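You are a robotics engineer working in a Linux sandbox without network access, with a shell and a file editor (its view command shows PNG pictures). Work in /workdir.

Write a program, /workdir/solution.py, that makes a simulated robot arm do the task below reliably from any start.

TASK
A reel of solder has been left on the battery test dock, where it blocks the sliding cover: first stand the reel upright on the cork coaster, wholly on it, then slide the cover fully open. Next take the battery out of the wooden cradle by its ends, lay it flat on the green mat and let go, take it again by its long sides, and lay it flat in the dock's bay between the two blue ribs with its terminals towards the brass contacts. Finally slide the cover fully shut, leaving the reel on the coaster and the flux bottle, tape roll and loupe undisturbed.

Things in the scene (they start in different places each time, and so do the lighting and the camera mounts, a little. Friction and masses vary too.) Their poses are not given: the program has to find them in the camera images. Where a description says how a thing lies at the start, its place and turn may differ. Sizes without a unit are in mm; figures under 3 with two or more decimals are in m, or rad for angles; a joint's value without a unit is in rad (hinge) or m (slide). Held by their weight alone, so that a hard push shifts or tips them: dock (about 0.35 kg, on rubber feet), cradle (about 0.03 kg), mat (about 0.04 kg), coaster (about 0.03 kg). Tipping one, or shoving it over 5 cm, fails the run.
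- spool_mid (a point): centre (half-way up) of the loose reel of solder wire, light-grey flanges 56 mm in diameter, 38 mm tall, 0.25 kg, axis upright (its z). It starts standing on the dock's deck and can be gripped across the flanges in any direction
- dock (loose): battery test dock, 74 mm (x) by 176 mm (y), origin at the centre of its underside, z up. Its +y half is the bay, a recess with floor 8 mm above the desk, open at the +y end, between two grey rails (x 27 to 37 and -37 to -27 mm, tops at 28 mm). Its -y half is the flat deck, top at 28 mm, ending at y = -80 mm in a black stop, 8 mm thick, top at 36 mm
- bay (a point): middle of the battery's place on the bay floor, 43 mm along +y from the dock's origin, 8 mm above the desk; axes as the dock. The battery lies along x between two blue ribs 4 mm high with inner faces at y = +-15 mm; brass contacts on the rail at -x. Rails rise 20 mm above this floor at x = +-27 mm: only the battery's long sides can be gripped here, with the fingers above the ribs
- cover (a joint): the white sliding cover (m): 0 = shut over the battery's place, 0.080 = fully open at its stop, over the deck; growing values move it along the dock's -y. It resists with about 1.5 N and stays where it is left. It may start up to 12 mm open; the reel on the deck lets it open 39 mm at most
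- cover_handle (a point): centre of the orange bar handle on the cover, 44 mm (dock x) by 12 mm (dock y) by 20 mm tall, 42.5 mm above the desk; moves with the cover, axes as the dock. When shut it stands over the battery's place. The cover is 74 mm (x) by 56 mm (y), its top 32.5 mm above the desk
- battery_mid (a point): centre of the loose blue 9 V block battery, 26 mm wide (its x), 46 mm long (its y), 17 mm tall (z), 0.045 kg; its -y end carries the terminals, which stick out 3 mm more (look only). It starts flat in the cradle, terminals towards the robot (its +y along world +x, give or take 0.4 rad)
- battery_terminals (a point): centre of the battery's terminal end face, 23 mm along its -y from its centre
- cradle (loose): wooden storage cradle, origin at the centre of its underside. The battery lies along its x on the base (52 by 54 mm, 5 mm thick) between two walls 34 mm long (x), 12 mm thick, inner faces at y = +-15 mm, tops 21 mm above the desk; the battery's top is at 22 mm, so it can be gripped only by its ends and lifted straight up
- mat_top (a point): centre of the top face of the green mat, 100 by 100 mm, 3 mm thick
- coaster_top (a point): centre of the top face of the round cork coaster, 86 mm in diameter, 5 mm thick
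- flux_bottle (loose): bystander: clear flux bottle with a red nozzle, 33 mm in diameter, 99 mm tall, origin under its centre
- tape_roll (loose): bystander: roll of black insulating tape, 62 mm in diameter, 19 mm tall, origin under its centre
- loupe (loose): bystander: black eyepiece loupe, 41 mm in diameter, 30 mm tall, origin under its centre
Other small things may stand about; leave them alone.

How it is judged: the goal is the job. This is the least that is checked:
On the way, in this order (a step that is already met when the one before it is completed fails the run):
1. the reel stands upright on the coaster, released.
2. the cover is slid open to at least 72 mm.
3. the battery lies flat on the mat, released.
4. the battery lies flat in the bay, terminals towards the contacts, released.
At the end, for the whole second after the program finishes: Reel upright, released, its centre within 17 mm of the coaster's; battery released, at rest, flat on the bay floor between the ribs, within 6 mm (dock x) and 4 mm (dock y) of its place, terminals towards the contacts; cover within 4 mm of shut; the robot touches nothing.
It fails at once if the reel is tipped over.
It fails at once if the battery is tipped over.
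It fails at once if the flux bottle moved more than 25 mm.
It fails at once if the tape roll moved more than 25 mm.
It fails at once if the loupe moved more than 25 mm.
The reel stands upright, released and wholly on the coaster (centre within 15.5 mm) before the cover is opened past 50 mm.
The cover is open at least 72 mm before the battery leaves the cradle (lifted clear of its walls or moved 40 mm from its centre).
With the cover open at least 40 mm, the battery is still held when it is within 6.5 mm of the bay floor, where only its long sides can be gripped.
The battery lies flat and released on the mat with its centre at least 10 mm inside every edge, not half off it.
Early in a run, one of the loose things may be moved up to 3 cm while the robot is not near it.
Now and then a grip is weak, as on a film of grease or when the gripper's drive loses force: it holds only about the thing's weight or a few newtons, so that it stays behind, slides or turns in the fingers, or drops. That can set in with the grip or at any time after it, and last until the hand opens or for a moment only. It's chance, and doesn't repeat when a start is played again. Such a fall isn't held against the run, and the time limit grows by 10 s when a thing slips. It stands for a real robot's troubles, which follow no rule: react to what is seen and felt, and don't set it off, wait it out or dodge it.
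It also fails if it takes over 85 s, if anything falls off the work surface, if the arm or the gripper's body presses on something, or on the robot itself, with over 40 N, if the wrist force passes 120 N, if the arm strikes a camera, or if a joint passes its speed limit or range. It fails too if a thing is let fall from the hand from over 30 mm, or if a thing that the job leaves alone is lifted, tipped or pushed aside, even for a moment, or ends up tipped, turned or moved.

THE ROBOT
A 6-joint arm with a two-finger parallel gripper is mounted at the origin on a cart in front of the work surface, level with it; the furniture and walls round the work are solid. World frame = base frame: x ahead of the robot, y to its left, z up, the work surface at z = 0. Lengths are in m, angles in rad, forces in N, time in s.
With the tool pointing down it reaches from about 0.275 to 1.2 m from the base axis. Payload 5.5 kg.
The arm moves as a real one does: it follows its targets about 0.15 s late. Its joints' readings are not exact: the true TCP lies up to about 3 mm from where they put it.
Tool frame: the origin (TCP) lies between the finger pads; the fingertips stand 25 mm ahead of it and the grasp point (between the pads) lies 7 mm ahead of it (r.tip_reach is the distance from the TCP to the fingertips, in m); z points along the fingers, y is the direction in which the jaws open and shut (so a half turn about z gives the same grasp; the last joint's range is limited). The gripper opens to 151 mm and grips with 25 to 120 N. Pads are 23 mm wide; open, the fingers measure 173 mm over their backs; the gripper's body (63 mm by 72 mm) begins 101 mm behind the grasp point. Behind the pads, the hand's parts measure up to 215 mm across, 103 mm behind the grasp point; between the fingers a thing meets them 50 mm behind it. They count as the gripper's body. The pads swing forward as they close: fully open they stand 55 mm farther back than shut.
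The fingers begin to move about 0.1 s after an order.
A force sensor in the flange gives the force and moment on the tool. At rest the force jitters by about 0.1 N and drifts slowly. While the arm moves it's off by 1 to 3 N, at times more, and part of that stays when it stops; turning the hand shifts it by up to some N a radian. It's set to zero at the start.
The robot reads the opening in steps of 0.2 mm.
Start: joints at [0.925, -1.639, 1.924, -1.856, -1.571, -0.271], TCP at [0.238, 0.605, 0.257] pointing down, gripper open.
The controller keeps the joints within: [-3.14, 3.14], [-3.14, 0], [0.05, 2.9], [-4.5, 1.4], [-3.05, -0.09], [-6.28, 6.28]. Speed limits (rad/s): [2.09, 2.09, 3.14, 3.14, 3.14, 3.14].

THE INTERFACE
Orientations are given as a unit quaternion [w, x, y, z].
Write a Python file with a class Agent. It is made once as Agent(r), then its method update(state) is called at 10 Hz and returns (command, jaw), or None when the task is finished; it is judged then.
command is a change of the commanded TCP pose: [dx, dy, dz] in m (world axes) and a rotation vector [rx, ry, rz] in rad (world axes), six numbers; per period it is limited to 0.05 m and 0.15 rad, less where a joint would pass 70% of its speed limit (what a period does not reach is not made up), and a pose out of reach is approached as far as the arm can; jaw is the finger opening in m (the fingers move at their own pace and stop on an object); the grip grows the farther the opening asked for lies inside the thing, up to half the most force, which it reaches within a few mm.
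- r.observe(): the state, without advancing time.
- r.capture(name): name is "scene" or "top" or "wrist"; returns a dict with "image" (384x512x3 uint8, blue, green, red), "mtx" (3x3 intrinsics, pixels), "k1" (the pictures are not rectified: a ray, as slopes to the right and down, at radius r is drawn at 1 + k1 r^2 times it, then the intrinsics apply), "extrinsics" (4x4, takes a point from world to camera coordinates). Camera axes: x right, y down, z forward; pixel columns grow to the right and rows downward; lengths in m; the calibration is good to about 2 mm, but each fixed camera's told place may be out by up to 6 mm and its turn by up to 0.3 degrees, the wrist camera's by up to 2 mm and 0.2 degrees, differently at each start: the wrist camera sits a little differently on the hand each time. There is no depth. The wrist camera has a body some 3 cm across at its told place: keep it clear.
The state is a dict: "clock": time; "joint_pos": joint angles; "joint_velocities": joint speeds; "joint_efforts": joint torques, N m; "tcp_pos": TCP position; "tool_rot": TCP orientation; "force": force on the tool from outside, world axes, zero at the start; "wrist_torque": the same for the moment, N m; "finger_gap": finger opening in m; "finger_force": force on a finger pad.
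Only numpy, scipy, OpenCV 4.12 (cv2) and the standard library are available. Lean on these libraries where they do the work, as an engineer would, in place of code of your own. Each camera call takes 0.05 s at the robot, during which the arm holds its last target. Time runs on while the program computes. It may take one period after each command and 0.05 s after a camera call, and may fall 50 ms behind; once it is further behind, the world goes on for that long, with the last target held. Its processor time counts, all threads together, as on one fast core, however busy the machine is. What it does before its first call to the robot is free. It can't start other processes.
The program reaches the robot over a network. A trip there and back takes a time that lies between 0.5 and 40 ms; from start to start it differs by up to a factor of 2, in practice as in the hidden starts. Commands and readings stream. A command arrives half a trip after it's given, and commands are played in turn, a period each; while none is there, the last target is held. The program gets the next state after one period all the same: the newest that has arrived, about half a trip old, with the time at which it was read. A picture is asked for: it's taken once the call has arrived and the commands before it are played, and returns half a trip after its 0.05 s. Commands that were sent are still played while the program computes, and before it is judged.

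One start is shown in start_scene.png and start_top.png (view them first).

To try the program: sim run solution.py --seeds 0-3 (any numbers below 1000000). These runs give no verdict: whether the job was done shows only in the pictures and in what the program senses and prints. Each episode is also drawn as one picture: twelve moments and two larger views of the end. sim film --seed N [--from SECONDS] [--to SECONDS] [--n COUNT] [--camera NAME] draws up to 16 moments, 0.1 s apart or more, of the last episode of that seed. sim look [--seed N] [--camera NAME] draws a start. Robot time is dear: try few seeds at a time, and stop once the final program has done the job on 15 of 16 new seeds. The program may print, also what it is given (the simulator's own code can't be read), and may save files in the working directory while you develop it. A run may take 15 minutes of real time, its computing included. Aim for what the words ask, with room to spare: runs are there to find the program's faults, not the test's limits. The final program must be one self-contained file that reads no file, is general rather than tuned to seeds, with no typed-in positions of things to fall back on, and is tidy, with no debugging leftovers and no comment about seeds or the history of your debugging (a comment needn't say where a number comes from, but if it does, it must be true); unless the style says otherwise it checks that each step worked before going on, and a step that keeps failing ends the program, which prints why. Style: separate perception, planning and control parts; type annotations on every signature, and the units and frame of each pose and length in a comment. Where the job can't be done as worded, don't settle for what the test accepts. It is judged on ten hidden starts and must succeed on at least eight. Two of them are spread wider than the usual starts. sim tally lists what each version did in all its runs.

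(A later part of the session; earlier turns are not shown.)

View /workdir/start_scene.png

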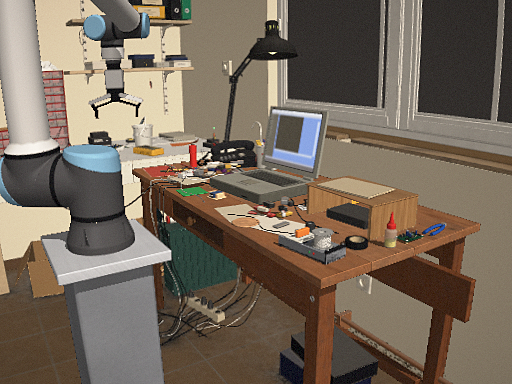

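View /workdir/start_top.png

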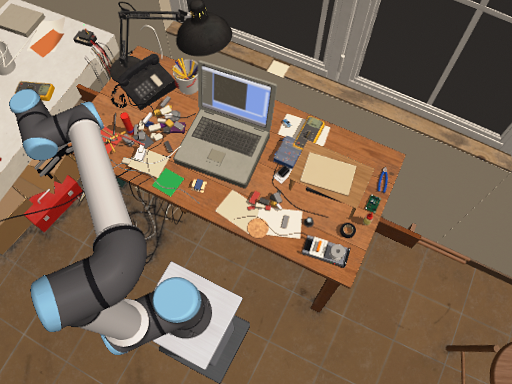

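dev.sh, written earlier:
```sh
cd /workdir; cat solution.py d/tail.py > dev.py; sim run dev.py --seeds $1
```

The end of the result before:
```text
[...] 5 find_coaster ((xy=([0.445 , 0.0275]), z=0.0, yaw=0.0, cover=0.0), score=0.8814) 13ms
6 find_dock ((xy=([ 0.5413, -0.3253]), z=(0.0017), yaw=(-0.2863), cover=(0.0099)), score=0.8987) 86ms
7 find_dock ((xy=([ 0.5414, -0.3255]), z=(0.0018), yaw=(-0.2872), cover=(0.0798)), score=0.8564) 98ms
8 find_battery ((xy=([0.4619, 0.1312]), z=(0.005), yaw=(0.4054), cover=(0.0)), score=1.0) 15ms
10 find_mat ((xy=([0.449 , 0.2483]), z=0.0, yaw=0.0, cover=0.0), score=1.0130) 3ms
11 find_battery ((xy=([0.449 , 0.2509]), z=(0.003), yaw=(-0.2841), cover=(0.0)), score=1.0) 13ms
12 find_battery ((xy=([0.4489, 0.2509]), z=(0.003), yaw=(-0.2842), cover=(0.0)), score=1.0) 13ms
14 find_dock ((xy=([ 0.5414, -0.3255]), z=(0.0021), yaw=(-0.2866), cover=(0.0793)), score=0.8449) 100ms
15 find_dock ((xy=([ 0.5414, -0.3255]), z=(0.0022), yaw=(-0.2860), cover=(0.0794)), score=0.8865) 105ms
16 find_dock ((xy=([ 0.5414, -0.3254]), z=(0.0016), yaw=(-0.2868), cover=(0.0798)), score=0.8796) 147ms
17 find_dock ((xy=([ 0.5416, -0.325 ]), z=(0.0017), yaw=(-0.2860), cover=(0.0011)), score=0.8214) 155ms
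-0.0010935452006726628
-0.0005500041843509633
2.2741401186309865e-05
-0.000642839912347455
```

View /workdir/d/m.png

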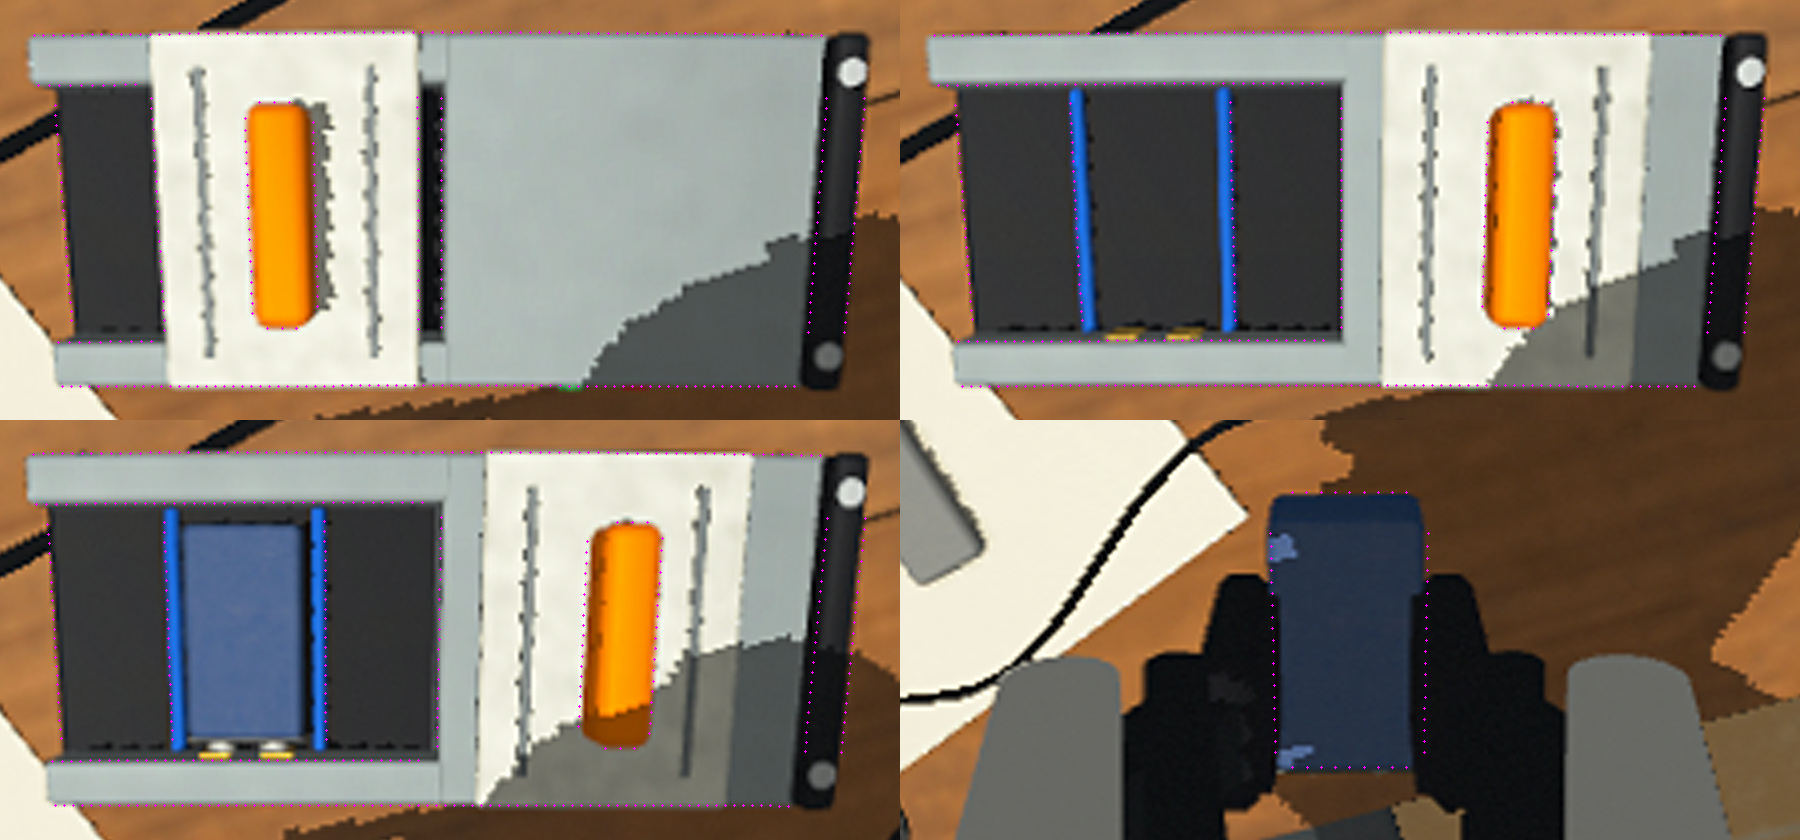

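```bash
cd /workdir; time sh dev.sh 22,6,7,20
```

```text
seed 22: ran (52.89 s, 2.35 s of it while the program computed)
  peaks (forces smoothed over 0.04 s; joint_speed as a share of its limit): {'wrist_N': 18.95, 'joint_speed': 0.48}
  printed:
      5.6 s  done: find the things (camera offset +0.7 mm)
     16.4 s  done: stand the reel on the coaster (0.1 mm off centre)
     22.9 s  done: open the cover (80.0 mm open)
     34.5 s  done: lay the battery on the mat (1.3 mm from the spot aimed at)
     45.8 s  done: lay the battery in the bay (+0.1 mm along, +0.0 mm across)
     51.5 s  done: shut the cover (0.8 mm open)
    d/run_218034.pkl
seed 6: ran (53.03 s, 1.87 s of it while the program computed)
  peaks (forces smoothed over 0.04 s; joint_speed as a share of its limit): {'wrist_N': 20.33, 'joint_speed': 0.48}
  printed:
      5.0 s  done: find the things (camera offset +0.6 mm)
     16.3 s  done: stand the reel on the coaster (0.3 mm off centre)
     23.1 s  done: open the cover (79.9 mm open)
     35.3 s  done: lay the battery on the mat (0.8 mm from the spot aimed at)
     45.8 s  done: lay the battery in the bay (+0.2 mm along, +0.2 mm across)
     51.5 s  done: shut the cover (1.4 mm open)
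    d/run_218033.pkl
seed 7: ran (52.99 s, 1.57 s of it while the program computed)
  peaks (forces smoothed over 0.04 s; joint_speed as a share of its limit): {'wrist_N': 20.99, 'joint_speed': 0.51}
  printed:
      4.8 s  done: find the things (camera offset +1.7 mm)
     15.7 s  done: stand the reel on the coaster (0.5 mm off centre)
     22.1 s  done: open the cover (80.0 mm open)
     35.2 s  done: lay the battery on the mat (1.2 mm from the spot aimed at)
     46.0 s  done: lay the battery in the bay (+0.1 mm along, +0.0 mm across)
     51.6 s  done: shut the cover (1.2 mm open)
    d/run_218036.pkl
seed 20: ran (55.25 s, 2.25 s of it while the program computed)
  peaks (forces smoothed over 0.04 s; joint_speed as a share of its limit): {'wrist_N': 20.73, 'joint_speed': 0.48}
  printed:
      5.1 s  done: find the things (camera offset +1.0 mm)
     17.4 s  done: stand the reel on the coaster (0.3 mm off centre)
     26.9 s  setback: open the cover: the dock cannot be made out
     35.9 s  setback: open the cover: the dock cannot be made out
     44.8 s  setback: open the cover: the dock cannot be made out
     53.8 s  setback: open the cover: the dock cannot be made out
     53.8 s  stopped: could not open the cover in 4 tries
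    d/run_218040.pkl
seed 6 drawn, picture: /workdir/pics/film_9_6.png
seed 7 drawn, picture: /workdir/pics/film_9_7.png
seed 20 drawn, picture: /workdir/pics/film_9_20.png
seed 22 drawn, picture: /workdir/pics/film_9_22.png
4 run

real	3m3.961s
user	0m0.037s
sys	0m0.022s
```

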